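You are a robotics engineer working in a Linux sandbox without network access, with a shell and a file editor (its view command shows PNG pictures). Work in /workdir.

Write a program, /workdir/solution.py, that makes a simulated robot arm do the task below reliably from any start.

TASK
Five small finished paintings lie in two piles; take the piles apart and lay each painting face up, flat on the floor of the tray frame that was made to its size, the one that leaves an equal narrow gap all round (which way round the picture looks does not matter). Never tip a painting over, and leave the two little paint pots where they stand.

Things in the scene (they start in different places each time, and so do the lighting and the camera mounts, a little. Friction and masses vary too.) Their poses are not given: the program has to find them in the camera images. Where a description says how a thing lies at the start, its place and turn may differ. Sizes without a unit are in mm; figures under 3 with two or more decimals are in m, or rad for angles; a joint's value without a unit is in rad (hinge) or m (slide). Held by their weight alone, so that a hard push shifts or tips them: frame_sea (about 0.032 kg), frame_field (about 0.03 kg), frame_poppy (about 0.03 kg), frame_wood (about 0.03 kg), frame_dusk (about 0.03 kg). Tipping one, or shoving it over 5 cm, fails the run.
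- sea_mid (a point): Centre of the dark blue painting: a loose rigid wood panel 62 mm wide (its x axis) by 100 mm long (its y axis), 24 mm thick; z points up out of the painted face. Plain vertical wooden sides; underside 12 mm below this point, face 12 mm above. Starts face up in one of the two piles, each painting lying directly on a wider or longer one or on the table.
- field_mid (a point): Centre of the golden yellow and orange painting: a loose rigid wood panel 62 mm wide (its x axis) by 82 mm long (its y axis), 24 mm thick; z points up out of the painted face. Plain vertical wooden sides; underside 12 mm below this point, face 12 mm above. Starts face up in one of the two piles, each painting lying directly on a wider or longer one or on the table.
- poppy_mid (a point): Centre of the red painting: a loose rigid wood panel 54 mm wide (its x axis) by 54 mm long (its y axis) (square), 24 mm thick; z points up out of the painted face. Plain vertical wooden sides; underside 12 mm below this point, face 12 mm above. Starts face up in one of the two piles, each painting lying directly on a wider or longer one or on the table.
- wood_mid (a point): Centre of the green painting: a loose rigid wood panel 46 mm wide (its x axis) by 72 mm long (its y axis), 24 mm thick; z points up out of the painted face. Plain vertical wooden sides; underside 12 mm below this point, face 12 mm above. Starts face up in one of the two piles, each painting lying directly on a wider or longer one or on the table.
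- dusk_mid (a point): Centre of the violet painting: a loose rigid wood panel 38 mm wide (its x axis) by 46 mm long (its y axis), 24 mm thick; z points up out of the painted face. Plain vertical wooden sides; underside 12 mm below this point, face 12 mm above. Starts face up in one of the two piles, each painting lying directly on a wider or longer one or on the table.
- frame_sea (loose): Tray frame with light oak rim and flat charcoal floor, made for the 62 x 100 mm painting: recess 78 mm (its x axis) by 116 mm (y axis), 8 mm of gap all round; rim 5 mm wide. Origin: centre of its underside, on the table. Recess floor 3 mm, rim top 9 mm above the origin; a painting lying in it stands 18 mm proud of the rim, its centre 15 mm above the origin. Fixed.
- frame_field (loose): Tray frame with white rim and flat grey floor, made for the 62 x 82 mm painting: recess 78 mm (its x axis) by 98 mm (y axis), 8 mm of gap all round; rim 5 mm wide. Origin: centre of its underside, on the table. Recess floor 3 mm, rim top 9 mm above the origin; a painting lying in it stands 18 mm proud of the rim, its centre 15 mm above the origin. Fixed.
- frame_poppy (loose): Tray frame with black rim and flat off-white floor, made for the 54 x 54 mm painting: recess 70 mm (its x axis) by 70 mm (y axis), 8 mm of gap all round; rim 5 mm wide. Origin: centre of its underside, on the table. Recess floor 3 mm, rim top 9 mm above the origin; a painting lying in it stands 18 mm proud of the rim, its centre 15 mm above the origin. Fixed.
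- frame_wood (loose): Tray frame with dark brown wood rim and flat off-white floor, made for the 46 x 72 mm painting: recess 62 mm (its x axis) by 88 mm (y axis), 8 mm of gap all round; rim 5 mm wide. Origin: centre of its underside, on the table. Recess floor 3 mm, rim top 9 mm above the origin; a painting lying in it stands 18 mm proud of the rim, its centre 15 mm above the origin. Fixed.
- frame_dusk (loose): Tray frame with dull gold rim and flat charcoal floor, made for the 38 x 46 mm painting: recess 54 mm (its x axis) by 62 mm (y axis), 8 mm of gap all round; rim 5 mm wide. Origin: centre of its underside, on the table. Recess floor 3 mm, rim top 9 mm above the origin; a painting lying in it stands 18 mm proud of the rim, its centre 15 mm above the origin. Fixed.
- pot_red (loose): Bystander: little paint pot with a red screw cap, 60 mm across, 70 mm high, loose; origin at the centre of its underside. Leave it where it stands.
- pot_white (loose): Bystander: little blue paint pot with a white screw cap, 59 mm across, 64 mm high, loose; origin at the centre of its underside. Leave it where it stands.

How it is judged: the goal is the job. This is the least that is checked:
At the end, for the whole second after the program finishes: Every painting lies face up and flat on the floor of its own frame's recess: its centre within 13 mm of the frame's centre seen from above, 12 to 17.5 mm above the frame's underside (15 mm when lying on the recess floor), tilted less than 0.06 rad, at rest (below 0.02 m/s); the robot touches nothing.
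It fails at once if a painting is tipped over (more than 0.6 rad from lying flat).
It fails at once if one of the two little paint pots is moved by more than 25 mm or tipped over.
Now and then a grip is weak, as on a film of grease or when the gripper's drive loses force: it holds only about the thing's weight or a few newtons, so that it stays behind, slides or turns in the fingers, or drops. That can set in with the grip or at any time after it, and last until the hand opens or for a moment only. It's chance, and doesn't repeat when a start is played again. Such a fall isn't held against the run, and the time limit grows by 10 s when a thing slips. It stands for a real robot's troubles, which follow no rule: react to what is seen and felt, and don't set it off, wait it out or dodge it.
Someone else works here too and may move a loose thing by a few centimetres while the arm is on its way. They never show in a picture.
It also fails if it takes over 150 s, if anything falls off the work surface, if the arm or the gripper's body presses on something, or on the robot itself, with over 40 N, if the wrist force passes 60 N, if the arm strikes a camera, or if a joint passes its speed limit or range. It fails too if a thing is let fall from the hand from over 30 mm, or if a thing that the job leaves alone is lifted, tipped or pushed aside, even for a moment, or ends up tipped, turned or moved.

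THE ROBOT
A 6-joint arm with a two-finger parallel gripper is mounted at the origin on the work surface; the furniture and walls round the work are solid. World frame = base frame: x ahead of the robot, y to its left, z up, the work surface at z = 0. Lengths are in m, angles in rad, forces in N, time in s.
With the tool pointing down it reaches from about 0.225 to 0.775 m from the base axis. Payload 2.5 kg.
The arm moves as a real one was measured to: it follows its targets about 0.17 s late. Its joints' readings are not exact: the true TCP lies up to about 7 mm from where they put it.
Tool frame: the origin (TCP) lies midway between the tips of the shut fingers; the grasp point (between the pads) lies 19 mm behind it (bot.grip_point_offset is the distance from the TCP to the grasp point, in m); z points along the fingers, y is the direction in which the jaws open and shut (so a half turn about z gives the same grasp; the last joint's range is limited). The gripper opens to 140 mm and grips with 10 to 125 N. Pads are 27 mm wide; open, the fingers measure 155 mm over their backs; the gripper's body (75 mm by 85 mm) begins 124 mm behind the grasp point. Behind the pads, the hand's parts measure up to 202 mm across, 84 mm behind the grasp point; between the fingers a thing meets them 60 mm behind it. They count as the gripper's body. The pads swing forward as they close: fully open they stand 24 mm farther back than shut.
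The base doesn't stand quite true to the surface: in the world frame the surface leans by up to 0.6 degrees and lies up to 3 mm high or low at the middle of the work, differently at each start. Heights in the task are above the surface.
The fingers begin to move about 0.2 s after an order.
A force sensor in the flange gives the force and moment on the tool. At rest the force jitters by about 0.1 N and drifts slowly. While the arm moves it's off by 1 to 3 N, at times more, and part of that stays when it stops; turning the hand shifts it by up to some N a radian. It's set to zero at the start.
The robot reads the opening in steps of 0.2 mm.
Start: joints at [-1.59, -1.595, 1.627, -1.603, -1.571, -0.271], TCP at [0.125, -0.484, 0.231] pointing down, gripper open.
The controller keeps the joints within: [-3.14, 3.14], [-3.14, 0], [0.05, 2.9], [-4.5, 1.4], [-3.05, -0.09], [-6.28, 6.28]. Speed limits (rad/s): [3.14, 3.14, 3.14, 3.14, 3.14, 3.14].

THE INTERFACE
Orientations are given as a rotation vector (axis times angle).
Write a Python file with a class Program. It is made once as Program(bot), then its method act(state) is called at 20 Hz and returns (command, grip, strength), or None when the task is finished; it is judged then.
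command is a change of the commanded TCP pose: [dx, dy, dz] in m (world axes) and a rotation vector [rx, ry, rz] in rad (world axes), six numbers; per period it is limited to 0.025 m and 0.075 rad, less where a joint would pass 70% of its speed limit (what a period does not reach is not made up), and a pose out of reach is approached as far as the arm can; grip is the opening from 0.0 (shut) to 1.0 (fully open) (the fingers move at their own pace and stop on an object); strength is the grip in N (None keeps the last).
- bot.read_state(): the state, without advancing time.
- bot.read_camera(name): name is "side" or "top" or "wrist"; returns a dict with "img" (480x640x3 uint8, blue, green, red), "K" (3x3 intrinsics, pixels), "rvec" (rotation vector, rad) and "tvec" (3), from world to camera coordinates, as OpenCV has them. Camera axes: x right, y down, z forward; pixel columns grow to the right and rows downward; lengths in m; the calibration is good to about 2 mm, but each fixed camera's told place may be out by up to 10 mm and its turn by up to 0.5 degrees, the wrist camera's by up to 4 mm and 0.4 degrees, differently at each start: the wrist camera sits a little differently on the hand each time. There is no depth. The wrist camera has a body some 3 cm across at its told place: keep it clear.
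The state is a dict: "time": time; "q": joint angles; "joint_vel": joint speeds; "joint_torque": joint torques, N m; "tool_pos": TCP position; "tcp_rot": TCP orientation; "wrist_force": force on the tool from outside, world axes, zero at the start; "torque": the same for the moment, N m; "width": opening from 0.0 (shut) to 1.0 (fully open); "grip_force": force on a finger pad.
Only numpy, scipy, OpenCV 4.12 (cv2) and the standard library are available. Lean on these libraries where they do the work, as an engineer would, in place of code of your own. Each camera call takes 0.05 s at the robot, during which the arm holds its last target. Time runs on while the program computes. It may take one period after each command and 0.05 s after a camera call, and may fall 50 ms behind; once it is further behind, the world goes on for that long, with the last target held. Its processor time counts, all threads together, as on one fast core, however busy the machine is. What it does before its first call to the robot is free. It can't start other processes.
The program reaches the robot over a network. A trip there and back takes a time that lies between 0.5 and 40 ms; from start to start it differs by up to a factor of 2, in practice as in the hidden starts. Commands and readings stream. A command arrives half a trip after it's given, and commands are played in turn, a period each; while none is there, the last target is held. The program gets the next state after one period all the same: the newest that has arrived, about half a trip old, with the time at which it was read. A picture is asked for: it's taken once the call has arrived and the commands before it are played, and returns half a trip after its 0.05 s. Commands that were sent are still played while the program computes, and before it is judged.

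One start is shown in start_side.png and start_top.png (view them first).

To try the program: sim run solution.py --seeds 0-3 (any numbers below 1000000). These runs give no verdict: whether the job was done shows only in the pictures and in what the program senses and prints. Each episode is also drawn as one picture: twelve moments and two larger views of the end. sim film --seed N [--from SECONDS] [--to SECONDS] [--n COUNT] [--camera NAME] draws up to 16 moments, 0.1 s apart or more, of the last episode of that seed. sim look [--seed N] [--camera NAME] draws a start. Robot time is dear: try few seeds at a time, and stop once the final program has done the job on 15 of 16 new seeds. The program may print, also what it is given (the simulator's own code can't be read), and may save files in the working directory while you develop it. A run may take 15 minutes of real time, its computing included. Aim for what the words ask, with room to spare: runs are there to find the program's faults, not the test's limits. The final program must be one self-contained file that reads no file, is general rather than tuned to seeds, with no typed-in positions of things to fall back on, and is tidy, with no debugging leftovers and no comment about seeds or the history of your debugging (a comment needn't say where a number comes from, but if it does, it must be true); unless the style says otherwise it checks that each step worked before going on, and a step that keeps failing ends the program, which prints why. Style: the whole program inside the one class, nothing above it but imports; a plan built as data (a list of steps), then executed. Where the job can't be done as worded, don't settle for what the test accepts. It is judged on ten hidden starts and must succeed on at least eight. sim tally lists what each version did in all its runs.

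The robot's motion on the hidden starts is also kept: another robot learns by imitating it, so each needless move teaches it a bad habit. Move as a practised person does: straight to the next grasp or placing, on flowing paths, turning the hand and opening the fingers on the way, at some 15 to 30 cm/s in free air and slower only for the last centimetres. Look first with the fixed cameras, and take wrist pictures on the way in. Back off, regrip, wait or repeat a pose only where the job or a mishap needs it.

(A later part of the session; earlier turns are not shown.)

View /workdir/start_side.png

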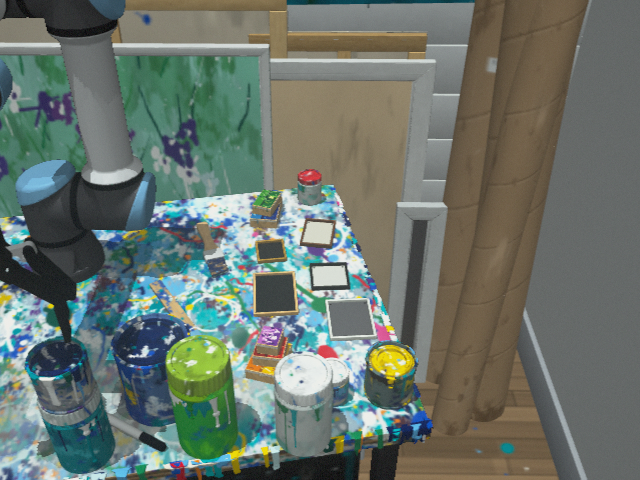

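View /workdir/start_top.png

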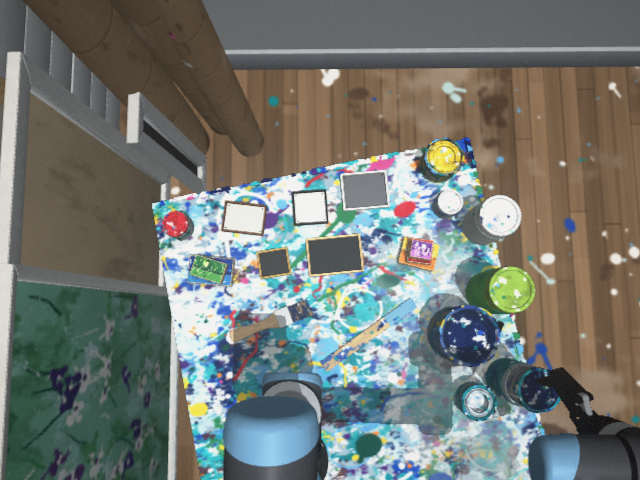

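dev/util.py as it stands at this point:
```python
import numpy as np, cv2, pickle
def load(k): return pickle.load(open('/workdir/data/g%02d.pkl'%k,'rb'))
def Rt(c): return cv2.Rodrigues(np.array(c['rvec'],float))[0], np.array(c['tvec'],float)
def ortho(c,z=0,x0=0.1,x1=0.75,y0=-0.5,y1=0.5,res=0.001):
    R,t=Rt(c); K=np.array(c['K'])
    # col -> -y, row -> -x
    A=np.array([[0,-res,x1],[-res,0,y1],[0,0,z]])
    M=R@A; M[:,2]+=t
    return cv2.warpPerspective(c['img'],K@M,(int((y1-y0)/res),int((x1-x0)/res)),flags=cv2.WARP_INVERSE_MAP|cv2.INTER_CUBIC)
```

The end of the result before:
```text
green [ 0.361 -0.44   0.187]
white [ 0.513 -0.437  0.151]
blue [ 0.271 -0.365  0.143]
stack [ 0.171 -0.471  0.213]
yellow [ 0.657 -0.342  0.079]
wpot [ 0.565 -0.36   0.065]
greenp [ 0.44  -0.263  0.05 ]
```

```bash
cd /workdir; cat > dev/fly.py <<'E'
import numpy as np, pickle, os, time
from scipy.spatial.transform import Rotation as Ro
class Program:
    def __init__(s, bot):
        s.bot=bot; s.g=None; s.log=[]; s.pics=[]
    def act(s, st):
        s.st=st
        if s.g is None:
            s.p=np.array(st['tool_pos']); s.R=Ro.from_rotvec(st['tcp_rot']); s.grip=1.; s.g=s.run()
        s.log.append((st,s.p.copy(),s.grip))
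        return next(s.g,None)
    def go(s,p,yaw,v=0.25):
        R=Ro.from_euler('z',yaw)*Ro.from_matrix([[0,-1,0],[-1,0,0],[0,0,-1]])
        d=np.array(p)-s.p; w=(R*s.R.inv()).as_rotvec()
        n=int(max(np.linalg.norm(d)/v,np.linalg.norm(w)/0.8,0.2)*20*1.3)+2
        u=(1-np.cos(np.linspace(0,np.pi,n+1)))/2
        for k in np.diff(u):
            s.p=s.p+d*k; yield (np.r_[d*k,w*k],s.grip,30)
        s.R=R
    def wait(s,n):
        for i in range(n): yield (np.zeros(6),s.grip,30)
    def pic(s,names=('wrist',)):
        for n in names:
            c=s.bot.read_camera(n); c['name']=n; c['st']=s.bot.read_state(); s.pics.append(c)
    def run(s):
        s.pic(('top','side','wrist'))
        yield from s.go((0.16,-0.40,0.28),0.2)
        s.pic()
        yield from s.go((0.33,-0.27,0.26),0.1)
        s.pic()
        s.grip=0.62
        for p,y in [((0.42,-0.25,0.2),0),((0.42,-0.25,0.11),0),((0.5,-0.1,0.11),0),((0.5,0.08,0.07),0.1),((0.42,0.18,0.14),0),((0.42,0.24,0.11),0)]:
            yield from s.go(p,y)
            s.pic()
            yield from s.wait(8)
            s.pic()
        s.pic(('top','side'))
        k=os.getpid()*1000+int(time.time())%1000
        pickle.dump((s.pics,s.log),open('/workdir/data/f%d.pkl'%k,'wb')); print(k)
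E
time sim run dev/fly.py --seeds 0-2; ls data pics
```

```text
seed 0: ran (11.38 s)
  peaks (forces smoothed over 0.04 s; joint_speed as a share of its limit): {'wrist_N': 1.46, 'joint_speed': 0.25}
  printed:
    1158921
seed 1: ran (11.62 s, 0.12 s of it while the program computed)
  peaks (forces smoothed over 0.04 s; joint_speed as a share of its limit): {'wrist_N': 1.47, 'joint_speed': 0.25}
  printed:
    1160919
seed 2: ran (11.45 s)
  peaks (forces smoothed over 0.04 s; joint_speed as a share of its limit): {'wrist_N': 1.46, 'joint_speed': 0.25}; upsets: ['frame_sea was moved 19 mm at 4.8 s']
  printed:
    1159922
seed 0 drawn, picture: /workdir/pics/film_15_0.png
seed 1 drawn, picture: /workdir/pics/film_15_1.png
seed 2 drawn, picture: /workdir/pics/film_15_2.png
3 run
data:
f1158921.pkl
f1159922.pkl
f1160919.pkl
g00.pkl
g01.pkl
g02.pkl
g03.pkl
g04.pkl
g05.pkl
g06.pkl
g07.pkl
g08.pkl
g09.pkl
g10.pkl
g11.pkl

pics:
a.png
b.png
film_15_0.png
film_15_1.png
film_15_2.png
look_1.png
look_2.png
look_3.png
look_4.png
o1.png
o2.png

real	0m25.108s
user	0m0.022s
sys	0m0.007s
```

```bash
cd /workdir/dev; python3 -c "
from util import *
import glob
fs=sorted(glob.glob('../data/f*.pkl'))
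pics,log=pickle.load(open(fs[0],'rb'))
w=[c for c in pics if c['name']=='wrist']
ims=[w[i]['img'] for i in (1,2,4,6,8,10,12,14,13)]
cv2.imwrite('../pics/b.png',np.vstack([np.hstack(ims[i:i+3]) for i in (0,3,6)]))
for c in w:
  R,t=Rt(c); st=c['st']; Rh=cv2.Rodrigues(st['tcp_rot'])[0]; print(round(st['time'],3),(Rh.T@(-R.T@t-st['tool_pos'])*1000).round(1), st['width'], list(c.keys()))
for st,p,g in log[:100]: print(round(st['time'],3),(p*1000).round(1),(st['tool_pos']*1000).round(1),st['wrist_force'].round(1),g,round(st['width'],3))
ims=[]
for f in fs:
  pics,log=pickle.load(open(f,'rb')); w=[c for c in pics if c['name']=='wrist']
  ims.append(np.vstack([cv2.resize(w[i]['img'][130:330,220:440],None,fx=3,fy=3,interpolation=cv2.INTER_CUBIC) for i in (6,14)]))
cv2.imwrite('../pics/a.png',np.hstack(ims))
"
```

View /workdir/pics/b.png

View /workdir/pics/a.png

```text
0.208 [  76.4   -5.1 -223.4] 1.0003499999999999 ['img', 'K', 'rvec', 'tvec', 'name', 'st']
0.883 [  81.8   -1.7 -219.9] 1.0003499999999999 ['img', 'K', 'rvec', 'tvec', 'name', 'st']
2.158 [  78.9   -1.5 -223.8] 1.0003499999999999 ['img', 'K', 'rvec', 'tvec', 'name', 'st']
2.883 [ 7.770e+01  1.000e-01 -2.273e+02] 0.6204857142857142 ['img', 'K', 'rvec', 'tvec', 'name', 'st']
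3.358 [  76.4   -5.1 -223.4] 0.6204857142857142 ['img', 'K', 'rvec', 'tvec', 'name', 'st']
3.992 [  76.5   -5.2 -231.8] 0.6204857142857142 ['img', 'K', 'rvec', 'tvec', 'name', 'st']
4.467 [  76.4   -5.1 -223.4] 0.6204857142857142 ['img', 'K', 'rvec', 'tvec', 'name', 'st']
5.492 [  81.4   -2.6 -223.4] 0.6204857142857142 ['img', 'K', 'rvec', 'tvec', 'name', 'st']
5.967 [  76.4   -5.1 -223.4] 0.6204857142857142 ['img', 'K', 'rvec', 'tvec', 'name', 'st']
7.092 [  81.3   -4.5 -224.5] 0.6204857142857142 ['img', 'K', 'rvec', 'tvec', 'name', 'st']
7.575 [  76.4   -5.1 -223.4] 0.6204857142857142 ['img', 'K', 'rvec', 'tvec', 'name', 'st']
8.5 [  80.3   -8.6 -220.6] 0.6204857142857142 ['img', 'K', 'rvec', 'tvec', 'name', 'st']
8.983 [  76.4   -5.1 -223.4] 0.6204857142857142 ['img', 'K', 'rvec', 'tvec', 'name', 'st']
9.458 [  84.    -5.2 -227.3] 0.6204857142857142 ['img', 'K', 'rvec', 'tvec', 'name', 'st']
9.933 [  76.4   -5.1 -223.4] 0.6204857142857142 ['img', 'K', 'rvec', 'tvec', 'name', 'st']
0.0 [ 124.6 -484.2  231.2] [ 124.6 -484.2  231.2] [0. 0. 0.] 1.0 1.0
0.258 [ 125.2 -482.8  232. ] [ 124.6 -484.2  231.2] [-0.1  0.2  0.1] 1.0 1.0
0.308 [ 126.9 -478.6  234.5] [ 124.6 -484.2  231.2] [-0.  -0.4 -0.1] 1.0 1.0
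0.358 [ 129.8 -471.9  238.3] [ 124.9 -483.5  231.5] [-0.4 -1.  -0.3] 1.0 1.0
0.408 [ 133.4 -463.2  243.4] [ 125.6 -481.7  232.5] [-1.  -1.3 -0.4] 1.0 1.0
0.458 [ 137.7 -453.   249.3] [ 127.1 -478.1  234.5] [-0.7 -1.4 -0.7] 1.0 1.0
0.508 [ 142.3 -442.1  255.6] [ 129.4 -472.7  237.6] [-0.9 -0.8 -1. ] 1.0 1.0
0.558 [ 146.9 -431.2  261.9] [ 132.5 -465.5  241.9] [-1.1 -0.4 -1.2] 1.0 1.0
0.608 [ 151.1 -421.1  267.8] [ 136.2 -456.9  247. ] [-0.6 -0.5 -0.2] 1.0 1.0
0.658 [ 154.8 -412.3  272.9] [ 140.3 -447.4  252.7] [-0.5 -0.1 -0.2] 1.0 1.0
0.708 [ 157.6 -405.6  276.7] [ 144.5 -437.6  258.5] [-0.8 -0.4  0.2] 1.0 1.0
0.758 [ 159.4 -401.4  279.2] [ 148.6 -428.2  264.1] [-0.9 -0.3  0.8] 1.0 1.0
0.808 [ 160. -400.  280.] [ 152.2 -419.7  269.1] [-0.1  0.2  0.3] 1.0 1.0
0.933 [ 160.7 -399.4  279.9] [ 157.9 -405.8  277.2] [ 0.4  0.7 -0.4] 1.0 1.0
0.983 [ 162.9 -397.8  279.7] [ 158.9 -403.3  278.5] [ 0.2  0.3 -0.1] 1.0 1.0
1.033 [ 166.5 -395.1  279.2] [ 159.7 -401.6  279.2] [0.1 0.2 0.4] 1.0 1.0
1.083 [ 171.4 -391.3  278.7] [ 160.9 -400.1  279.4] [-0.4 -0.3  0. ] 1.0 1.0
1.133 [ 177.6 -386.6  277.9] [ 163.  -398.2  279.4] [-0.2 -0.2 -0.2] 1.0 1.0
1.183 [ 184.9 -381.   277.1] [ 166.1 -395.7  279.1] [-0.4 -0.8 -0. ] 1.0 1.0
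1.233 [ 193.3 -374.6  276.1] [ 170.3 -392.3  278.6] [-0.7 -0.7 -0.4] 1.0 1.0
1.283 [ 202.5 -367.5  275. ] [ 175.8 -388.2  278.1] [-1.  -0.6  0.2] 1.0 1.0
1.333 [ 212.5 -359.9  273.8] [ 182.4 -383.2  277.3] [-1.2 -0.4 -0.1] 1.0 1.0
1.383 [ 223.  -351.8  272.6] [ 190.  -377.5  276.4] [-0.1  0.3 -0. ] 1.0 1.0
1.433 [ 233.9 -343.5  271.3] [ 198.6 -371.1  275.5] [-0.1 -1.2 -0.1] 1.0 1.0
1.483 [ 245. -335.  270.] [ 207.9 -364.   274.4] [-0.2 -0.3  0.3] 1.0 1.0
1.533 [ 256.1 -326.5  268.7] [ 217.9 -356.5  273.2] [-0.7  0.1 -0.3] 1.0 1.0
1.583 [ 267.  -318.2  267.4] [ 228.4 -348.6  272. ] [0.3 0.3 0.3] 1.0 1.0
1.633 [ 277.5 -310.1  266.2] [ 239.1 -340.5  270.8] [ 0.3 -0.5  0.8] 1.0 1.0
1.683 [ 287.5 -302.5  265. ] [ 249.9 -332.3  269.5] [ 0.  -0.1 -0.2] 1.0 1.0
1.733 [ 296.7 -295.4  263.9] [ 260.6 -324.1  268.3] [ 1.   0.3 -0.2] 1.0 1.0
1.783 [ 305.1 -289.   262.9] [ 271.  -316.1  267. ] [-0.8  0.3 -0.4] 1.0 1.0
1.833 [ 312.4 -283.4  262.1] [ 281.  -308.4  265.9] [ 0.7  0.1 -0.3] 1.0 1.0
1.883 [ 318.6 -278.7  261.3] [ 290.4 -301.2  264.7] [ 1.3 -0.1 -0.3] 1.0 1.0
1.933 [ 323.5 -274.9  260.8] [ 299.  -294.5  263.7] [1.6 0.3 0.2] 1.0 1.0
1.983 [ 327.1 -272.2  260.3] [ 306.6 -288.5  262.8] [ 1.2 -0.2 -0.2] 1.0 1.0
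2.033 [ 329.3 -270.6  260.1] [ 313.2 -283.3  262. ] [ 1.8  0.6 -0. ] 1.0 1.0
2.083 [ 330. -270.  260.] [ 318.7 -279.   261.4] [ 1. -0.  0.] 1.0 1.0
2.208 [ 331.3 -269.7  259.1] [ 326.8 -272.5  260.4] [ 0.2  0.3 -0. ] 0.62 1.0
2.258 [ 335.2 -268.9  256.6] [ 328.3 -271.4  260.2] [0.7 0.  0.1] 0.62 1.0
2.308 [ 341.3 -267.5  252.5] [ 329.7 -270.7  259.8] [0.1 0.1 0.5] 0.62 1.0
2.358 [ 349.4 -265.7  247. ] [ 331.8 -270.   258.6] [-0.4 -0.   0.1] 0.62 1.0
2.408 [ 359.  -263.5  240.6] [ 335.3 -269.2  256.5] [ 0.1 -0.4  0. ] 0.62 0.971
2.458 [ 369.6 -261.2  233.6] [ 340.5 -268.1  253.2] [-0.1 -0.4  0. ] 0.62 0.886
2.508 [ 380.4 -258.8  226.4] [ 347.4 -266.7  248.7] [-0.7 -0.9 -0.2] 0.62 0.796
2.558 [ 391.  -256.5  219.4] [ 355.6 -264.9  243.2] [ 0.2 -0.4  0.7] 0.62 0.706
2.608 [ 400.6 -254.3  213. ] [ 364.9 -262.9  237.1] [ 0.6 -0.6 -0.1] 0.62 0.629
2.658 [ 408.7 -252.5  207.5] [ 374.7 -260.8  230.5] [ 0.8 -0.2  0.1] 0.62 0.62
2.708 [ 414.8 -251.1  203.4] [ 384.4 -258.6  224. ] [ 1.1  0.1 -0.6] 0.62 0.62
2.758 [ 418.7 -250.3  200.9] [ 393.6 -256.5  217.8] [ 2.2  0.6 -1.1] 0.62 0.62
2.808 [ 420. -250.  200.] [ 401.8 -254.5  212.2] [ 2.  -0.2 -0.7] 0.62 0.62
2.933 [ 420. -250.  200.] [ 414.6 -251.2  203.4] [ 2.3  0.1 -0.6] 0.62 0.62
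2.983 [ 420. -250.  200.] [ 417.  -250.6  201.8] [ 1.7 -0.3 -0.2] 0.62 0.62
3.033 [ 420. -250.  200.] [ 418.3 -250.3  201. ] [ 1.7 -0.6 -0.4] 0.62 0.62
3.083 [ 420. -250.  200.] [ 419.  -250.2  200.5] [ 1.7 -0.3 -0.3] 0.62 0.62
3.133 [ 420. -250.  200.] [ 419.5 -250.1  200.3] [ 1.2 -0.3 -0.5] 0.62 0.62
3.183 [ 420. -250.  200.] [ 419.7 -250.   200.2] [ 1.3 -0.6 -0.4] 0.62 0.62
3.233 [ 420. -250.  200.] [ 419.8 -250.   200.1] [ 1.2 -0.7 -0.6] 0.62 0.62
3.283 [ 420. -250.  200.] [ 419.9 -250.   200.1] [ 1.  -0.5  0. ] 0.62 0.62
3.408 [ 420.  -250.   198.2] [ 420. -250.  200.] [ 1.  -0.7 -0.1] 0.62 0.62
3.458 [ 420.  -250.   192.9] [ 420.  -250.   199.9] [ 1.1 -0.3  0.6] 0.62 0.62
3.508 [ 420.  -250.   184.5] [ 420.1 -250.1  199.2] [ 1.4 -0.2  0.6] 0.62 0.62
3.558 [ 420.  -250.   173.7] [ 420.2 -250.2  197. ] [ 1.3 -0.9  1.2] 0.62 0.62
3.608 [ 420.  -250.   161.4] [ 420.3 -250.3  192.6] [ 1.1 -0.3  0.5] 0.62 0.62
3.658 [ 420.  -250.   148.6] [ 420.3 -250.4  185.9] [ 1.1 -0.7  1. ] 0.62 0.62
3.708 [ 420.  -250.   136.3] [ 420.4 -250.4  176.9] [ 1.3 -1.   0.9] 0.62 0.62
3.758 [ 420.  -250.   125.5] [ 420.4 -250.5  166.4] [ 1.7 -0.6  1.1] 0.62 0.62
3.808 [ 420.  -250.   117.1] [ 420.5 -250.5  155.1] [ 1.6 -0.7 -0.5] 0.62 0.62
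3.858 [ 420.  -250.   111.8] [ 420.4 -250.4  143.9] [ 1.5 -0.5 -0.4] 0.62 0.62
3.908 [ 420. -250.  110.] [ 420.3 -250.3  133.6] [ 1.9 -0.1 -1.3] 0.62 0.62
4.042 [ 420. -250.  110.] [ 419.9 -249.9  116.1] [ 1.4 -0.2 -0.7] 0.62 0.62
4.092 [ 420. -250.  110.] [ 419.9 -249.9  113.4] [ 1.4 -0.2 -0.6] 0.62 0.62
4.142 [ 420. -250.  110.] [ 420.  -250.   111.9] [ 1.2 -0.9 -0.4] 0.62 0.62
4.192 [ 420. -250.  110.] [ 420. -250.  111.] [ 1.2 -0.5 -0.1] 0.62 0.62
4.242 [ 420. -250.  110.] [ 420.  -250.   110.6] [ 1.4 -0.4  0.4] 0.62 0.62
4.292 [ 420. -250.  110.] [ 420.  -250.   110.3] [ 1.3 -0.3 -0.2] 0.62 0.62
4.342 [ 420. -250.  110.] [ 420.  -250.   110.2] [ 1.4 -0.4 -0.1] 0.62 0.62
4.392 [ 420. -250.  110.] [ 420.  -250.   110.1] [ 1.5 -0.5 -0.1] 0.62 0.62
4.517 [ 420.5 -249.   110. ] [ 420. -250.  110.] [ 1.3 -0.4 -0.3] 0.62 0.62
4.567 [ 422.2 -245.9  110. ] [ 420.  -249.9  110. ] [ 1.5 -0.6 -0.1] 0.62 0.62
4.617 [ 424.8 -241.   110. ] [ 420.3 -249.5  110. ] [ 0.8 -1.2 -0.2] 0.62 0.62
4.667 [ 428.4 -234.2  110. ] [ 421.  -248.2  110. ] [ 0.8 -1.7 -0.5] 0.62 0.62
4.717 [ 432.9 -225.8  110. ] [ 422.4 -245.6  110. ] [ 0.7 -1.5  0. ] 0.62 0.62
4.767 [ 438.1 -216.   110. ] [ 424.6 -241.5  110. ] [ 0.2 -2.1 -0.2] 0.62 0.62
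4.817 [ 443.9 -205.1  110. ] [ 427.7 -235.8  110. ] [ 0.9 -1.6 -0.5] 0.62 0.62
4.867 [ 450.2 -193.4  110. ] [ 431.7 -228.6  110. ] [ 0.9 -1.8  0.1] 0.62 0.62
4.917 [ 456.7 -181.2  110. ] [ 436.4 -220.   110. ] [ 1.4 -1.1  0.2] 0.62 0.62
4.967 [ 463.3 -168.8  110. ] [ 441.7 -210.2  110. ] [ 1.2 -1.2  0.4] 0.62 0.62
5.017 [ 469.8 -156.6  110. ] [ 447.5 -199.4  110. ] [ 1.4 -1.5 -0.2] 0.62 0.62
5.067 [ 476.1 -144.9  110. ] [ 453.7 -188.1  110. ] [ 1.2 -1.4 -1.1] 0.62 0.62
5.117 [ 481.9 -134.   110. ] [ 460.  -176.3  110. ] [ 0.5 -0.7 -0.5] 0.62 0.62
5.167 [ 487.1 -124.2  110. ] [ 466.3 -164.5  110. ] [ 0.7 -2.  -0.8] 0.62 0.62
5.217 [ 491.6 -115.8  110. ] [ 472.4 -153.1  110. ] [ 2.2 -1.   0.2] 0.62 0.62
5.267 [ 495.2 -109.   110. ] [ 478.2 -142.1  110. ] [ 2.1 -1.  -0.1] 0.62 0.62
5.317 [ 497.8 -104.1  110. ] [ 483.5 -132.1  110. ] [ 1.6 -0.2 -1. ] 0.62 0.62
5.367 [ 499.5 -101.   110. ] [ 488.1 -123.3  110. ] [1.7 0.2 0.1] 0.62 0.62
5.417 [ 500. -100.  110.] [ 492.  -115.8  110. ] [ 1.4  0.6 -0.8] 0.62 0.62
5.542 [ 500. -100.  110.] [ 497.8 -104.4  110. ] [ 1.7 -0.  -0.2] 0.62 0.62
5.592 [ 500. -100.  110.] [ 498.7 -102.5  110. ] [ 0.8  0.  -0.1] 0.62 0.62
5.642 [ 500. -100.  110.] [ 499.3 -101.3  110. ] [ 1.1 -0.3 -0.3] 0.62 0.62
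5.692 [ 500. -100.  110.] [ 499.6 -100.7  110. ] [ 1.2 -0.6 -0.1] 0.62 0.62
```

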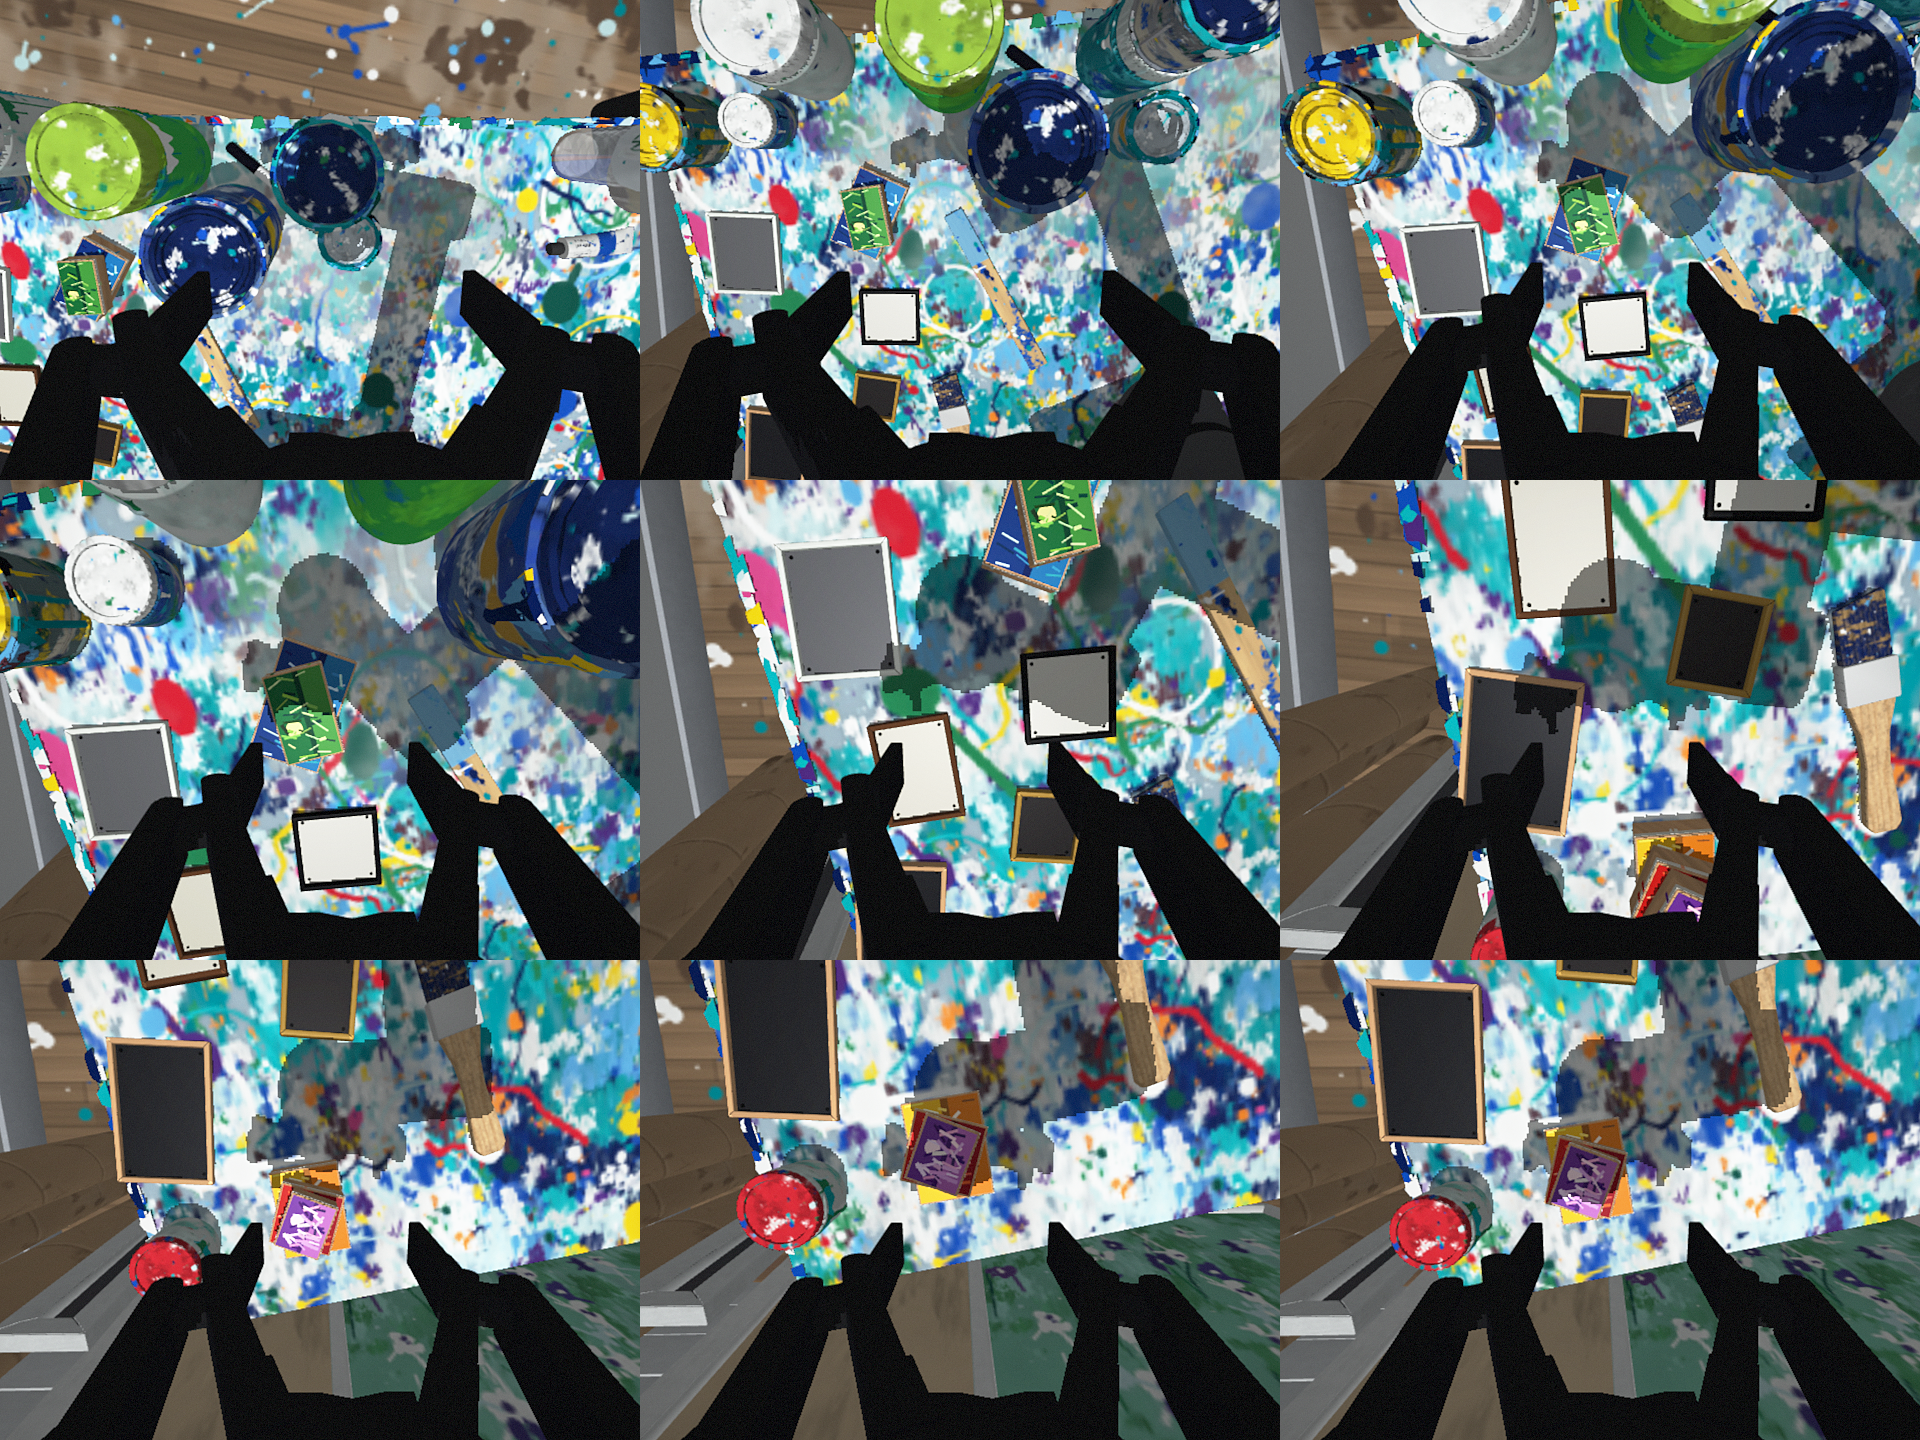

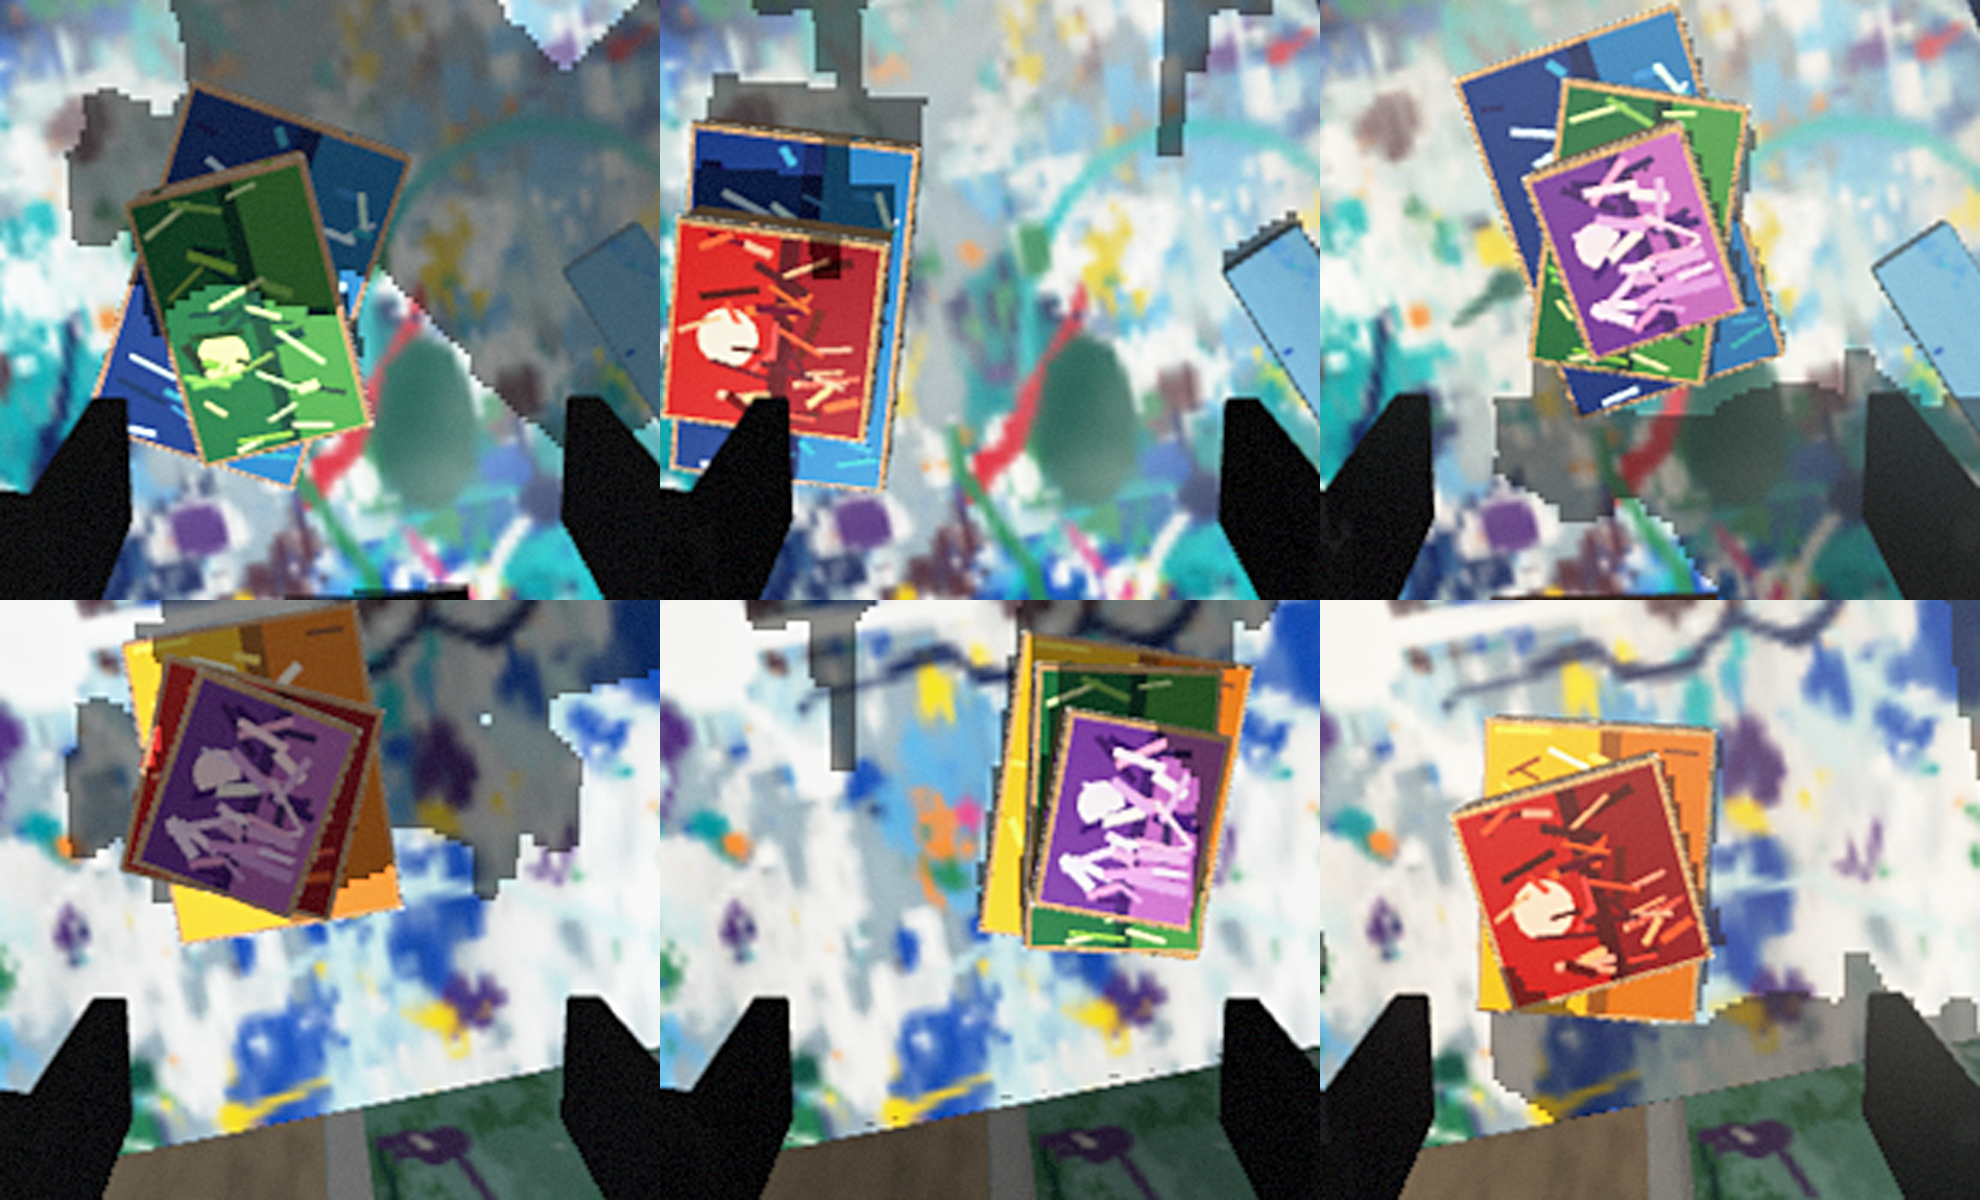

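```bash
cd /workdir/dev; python3 -c "
from util import *
import glob
fs=sorted(glob.glob('../data/f*.pkl'))
W=[[c for c in pickle.load(open(f,'rb'))[0] if c['name']=='wrist'] for f in fs]
def s(k,i,x,y):
  x=x%660; y=y%600
  im=W[k][i]['img']; p=im[130+y//3-1:130+y//3+2,220+x//3-1:220+x//3+2]; m=p.reshape(-1,3).mean(0).astype(np.uint8)
  return m, cv2.cvtColor(m[None,None],cv2.COLOR_BGR2HSV)[0,0]
for n,k,i,x,y in [('sea dk sh',0,6,250,135),('sea lt sh',0,6,350,170),('sea dk',2,6,1500,85),('sea lt',2,6,1640,45),('sea lt',1,6,880,455),('wood dk sh',0,6,190,240),('wood lt sh',0,6,280,220),('wood',0,6,335,400),('wood',0,6,205,385),('poppy',1,6,700,265),('poppy',1,6,860,330),('poppy',2,14,1495,840),('poppy',2,14,1650,800),('poppy sh',0,14,350,780),('dusk',2,6,1570,195),('dusk',2,6,1680,175),('dusk sh',0,14,205,705),('dusk sh',0,14,325,745),('dusk pale',2,6,1595,245),('field',2,14,1510,745),('field',2,14,1680,770),('field sh',0,14,330,670),('field sh',0,14,185,645),('field',0,14,210,915),('field',0,14,370,890)]:
  print(n,*s(k,i,x,y))
im=W[2][6]['img']; print(np.c_[im[165,268:282],cv2.cvtColor(im,cv2.COLOR_BGR2HSV)[165,268:282]])
im=W[2][14]['img']; print(np.c_[im[163:176,300],cv2.cvtColor(im,cv2.COLOR_BGR2HSV)[163:176,300]])
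im=W[0][14]['img']; print(np.c_[im[133:146,310],cv2.cvtColor(im,cv2.COLOR_BGR2HSV)[133:146,310]])
ims=[]
for k in range(6):
  im=load(k)['wrist']['img']; im=(255*(im/255.)**0.5).astype(np.uint8)
  ims.append(np.vstack([cv2.resize(im[255:335,a:a+60],None,fx=5,fy=5,interpolation=cv2.INTER_NEAREST) for a in (170,435)]))
cv2.imwrite('../pics/a.png',np.hstack(ims))
ims=[]
for k in range(3):
  ims.append(np.vstack([cv2.resize(W[k][i]['img'][0:300,80:520],None,fx=1.5,fy=1.5,interpolation=cv2.INTER_CUBIC) for i in (8,10)]))
cv2.imwrite('../pics/b.png',np.hstack(ims))
"
```

View /workdir/pics/a.png

View /workdir/pics/b.png

```text
sea dk sh [70 32 16] [111 197  70]
sea lt sh [98 65 22] [103 198  98]
sea dk [142  87  66] [112 136 142]
sea lt [193 144  79] [103 151 193]
sea lt [201 177 136] [101  82 201]
wood dk sh [31 57 14] [ 72 192  57]
wood lt sh [35 79 35] [ 60 142  79]
wood [ 97 192 101] [ 59 126 192]
wood [108 217 135] [ 53 128 217]
poppy [ 43  45 222] [  0 206 222]
poppy [ 61  52 186] [178 184 186]
poppy [ 56  62 221] [  1 190 221]
poppy [ 61  63 171] [  1 164 171]
poppy sh [17 11 77] [177 219  77]
dusk [131  69 108] [139 121 131]
dusk [198 124 212] [155 106 212]
dusk sh [85 33 64] [138 156  85]
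dusk sh [103  59 100] [148 109 103]
dusk pale [238 238 250] [  0  12 250]
field [ 70 213 249] [ 24 183 249]
field [ 65 140 242] [ 13 187 242]
field sh [ 23  69 125] [ 14 208 125]
field sh [ 32 113 137] [ 23 195 137]
field [ 66 227 251] [ 26 188 251]
field [ 62 161 247] [ 16 191 247]
[[122 184 234  17 122 234]
 [137 148 186   7  67 186]
 [140  73  47 112 169 140]
 [142  85  63 112 142 142]
 [139  84  67 113 132 139]
 [133  80  65 113 130 133]
 [133  79  67 115 127 133]
 [128  78  68 115 120 128]
 [125  76  67 115 118 125]
 [123  74  66 116 118 123]
 [123  73  70 118 110 123]
 [119  72  66 117 114 119]
 [123  70  65 117 120 123]
 [138  83  68 114 129 138]]
[[165 206 203  32  51 206]
 [164 204 199  34  50 204]
 [164 199 195  33  45 199]
 [169 201 197  34  41 201]
 [178 200 190  44  28 200]
 [194 204 181  77  29 204]
 [135 147 146  33  21 147]
 [114 140 164  16  78 164]
 [135 183 228  15 104 228]
 [109 196 241  20 140 241]
 [ 77 211 249  23 176 249]
 [ 70 218 250  25 184 250]
 [ 70 215 250  24 184 250]]
[[131 132 129  80   6 132]
 [139 136 129  99  18 139]
 [ 90 103 117  14  59 117]
 [ 69  92 119  14 107 119]
 [ 44  80 127  13 167 127]
 [ 18  68 128  14 219 128]
 [ 15  70 126  15 225 126]
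 [ 27  75 130  14 202 130]
 [ 24  71 125  14 206 125]
 [ 21  70 124  14 212 124]
 [ 23  71 126  14 208 126]
 [ 25  72 127  14 205 127]
 [ 32  76 129  14 192 129]]
```

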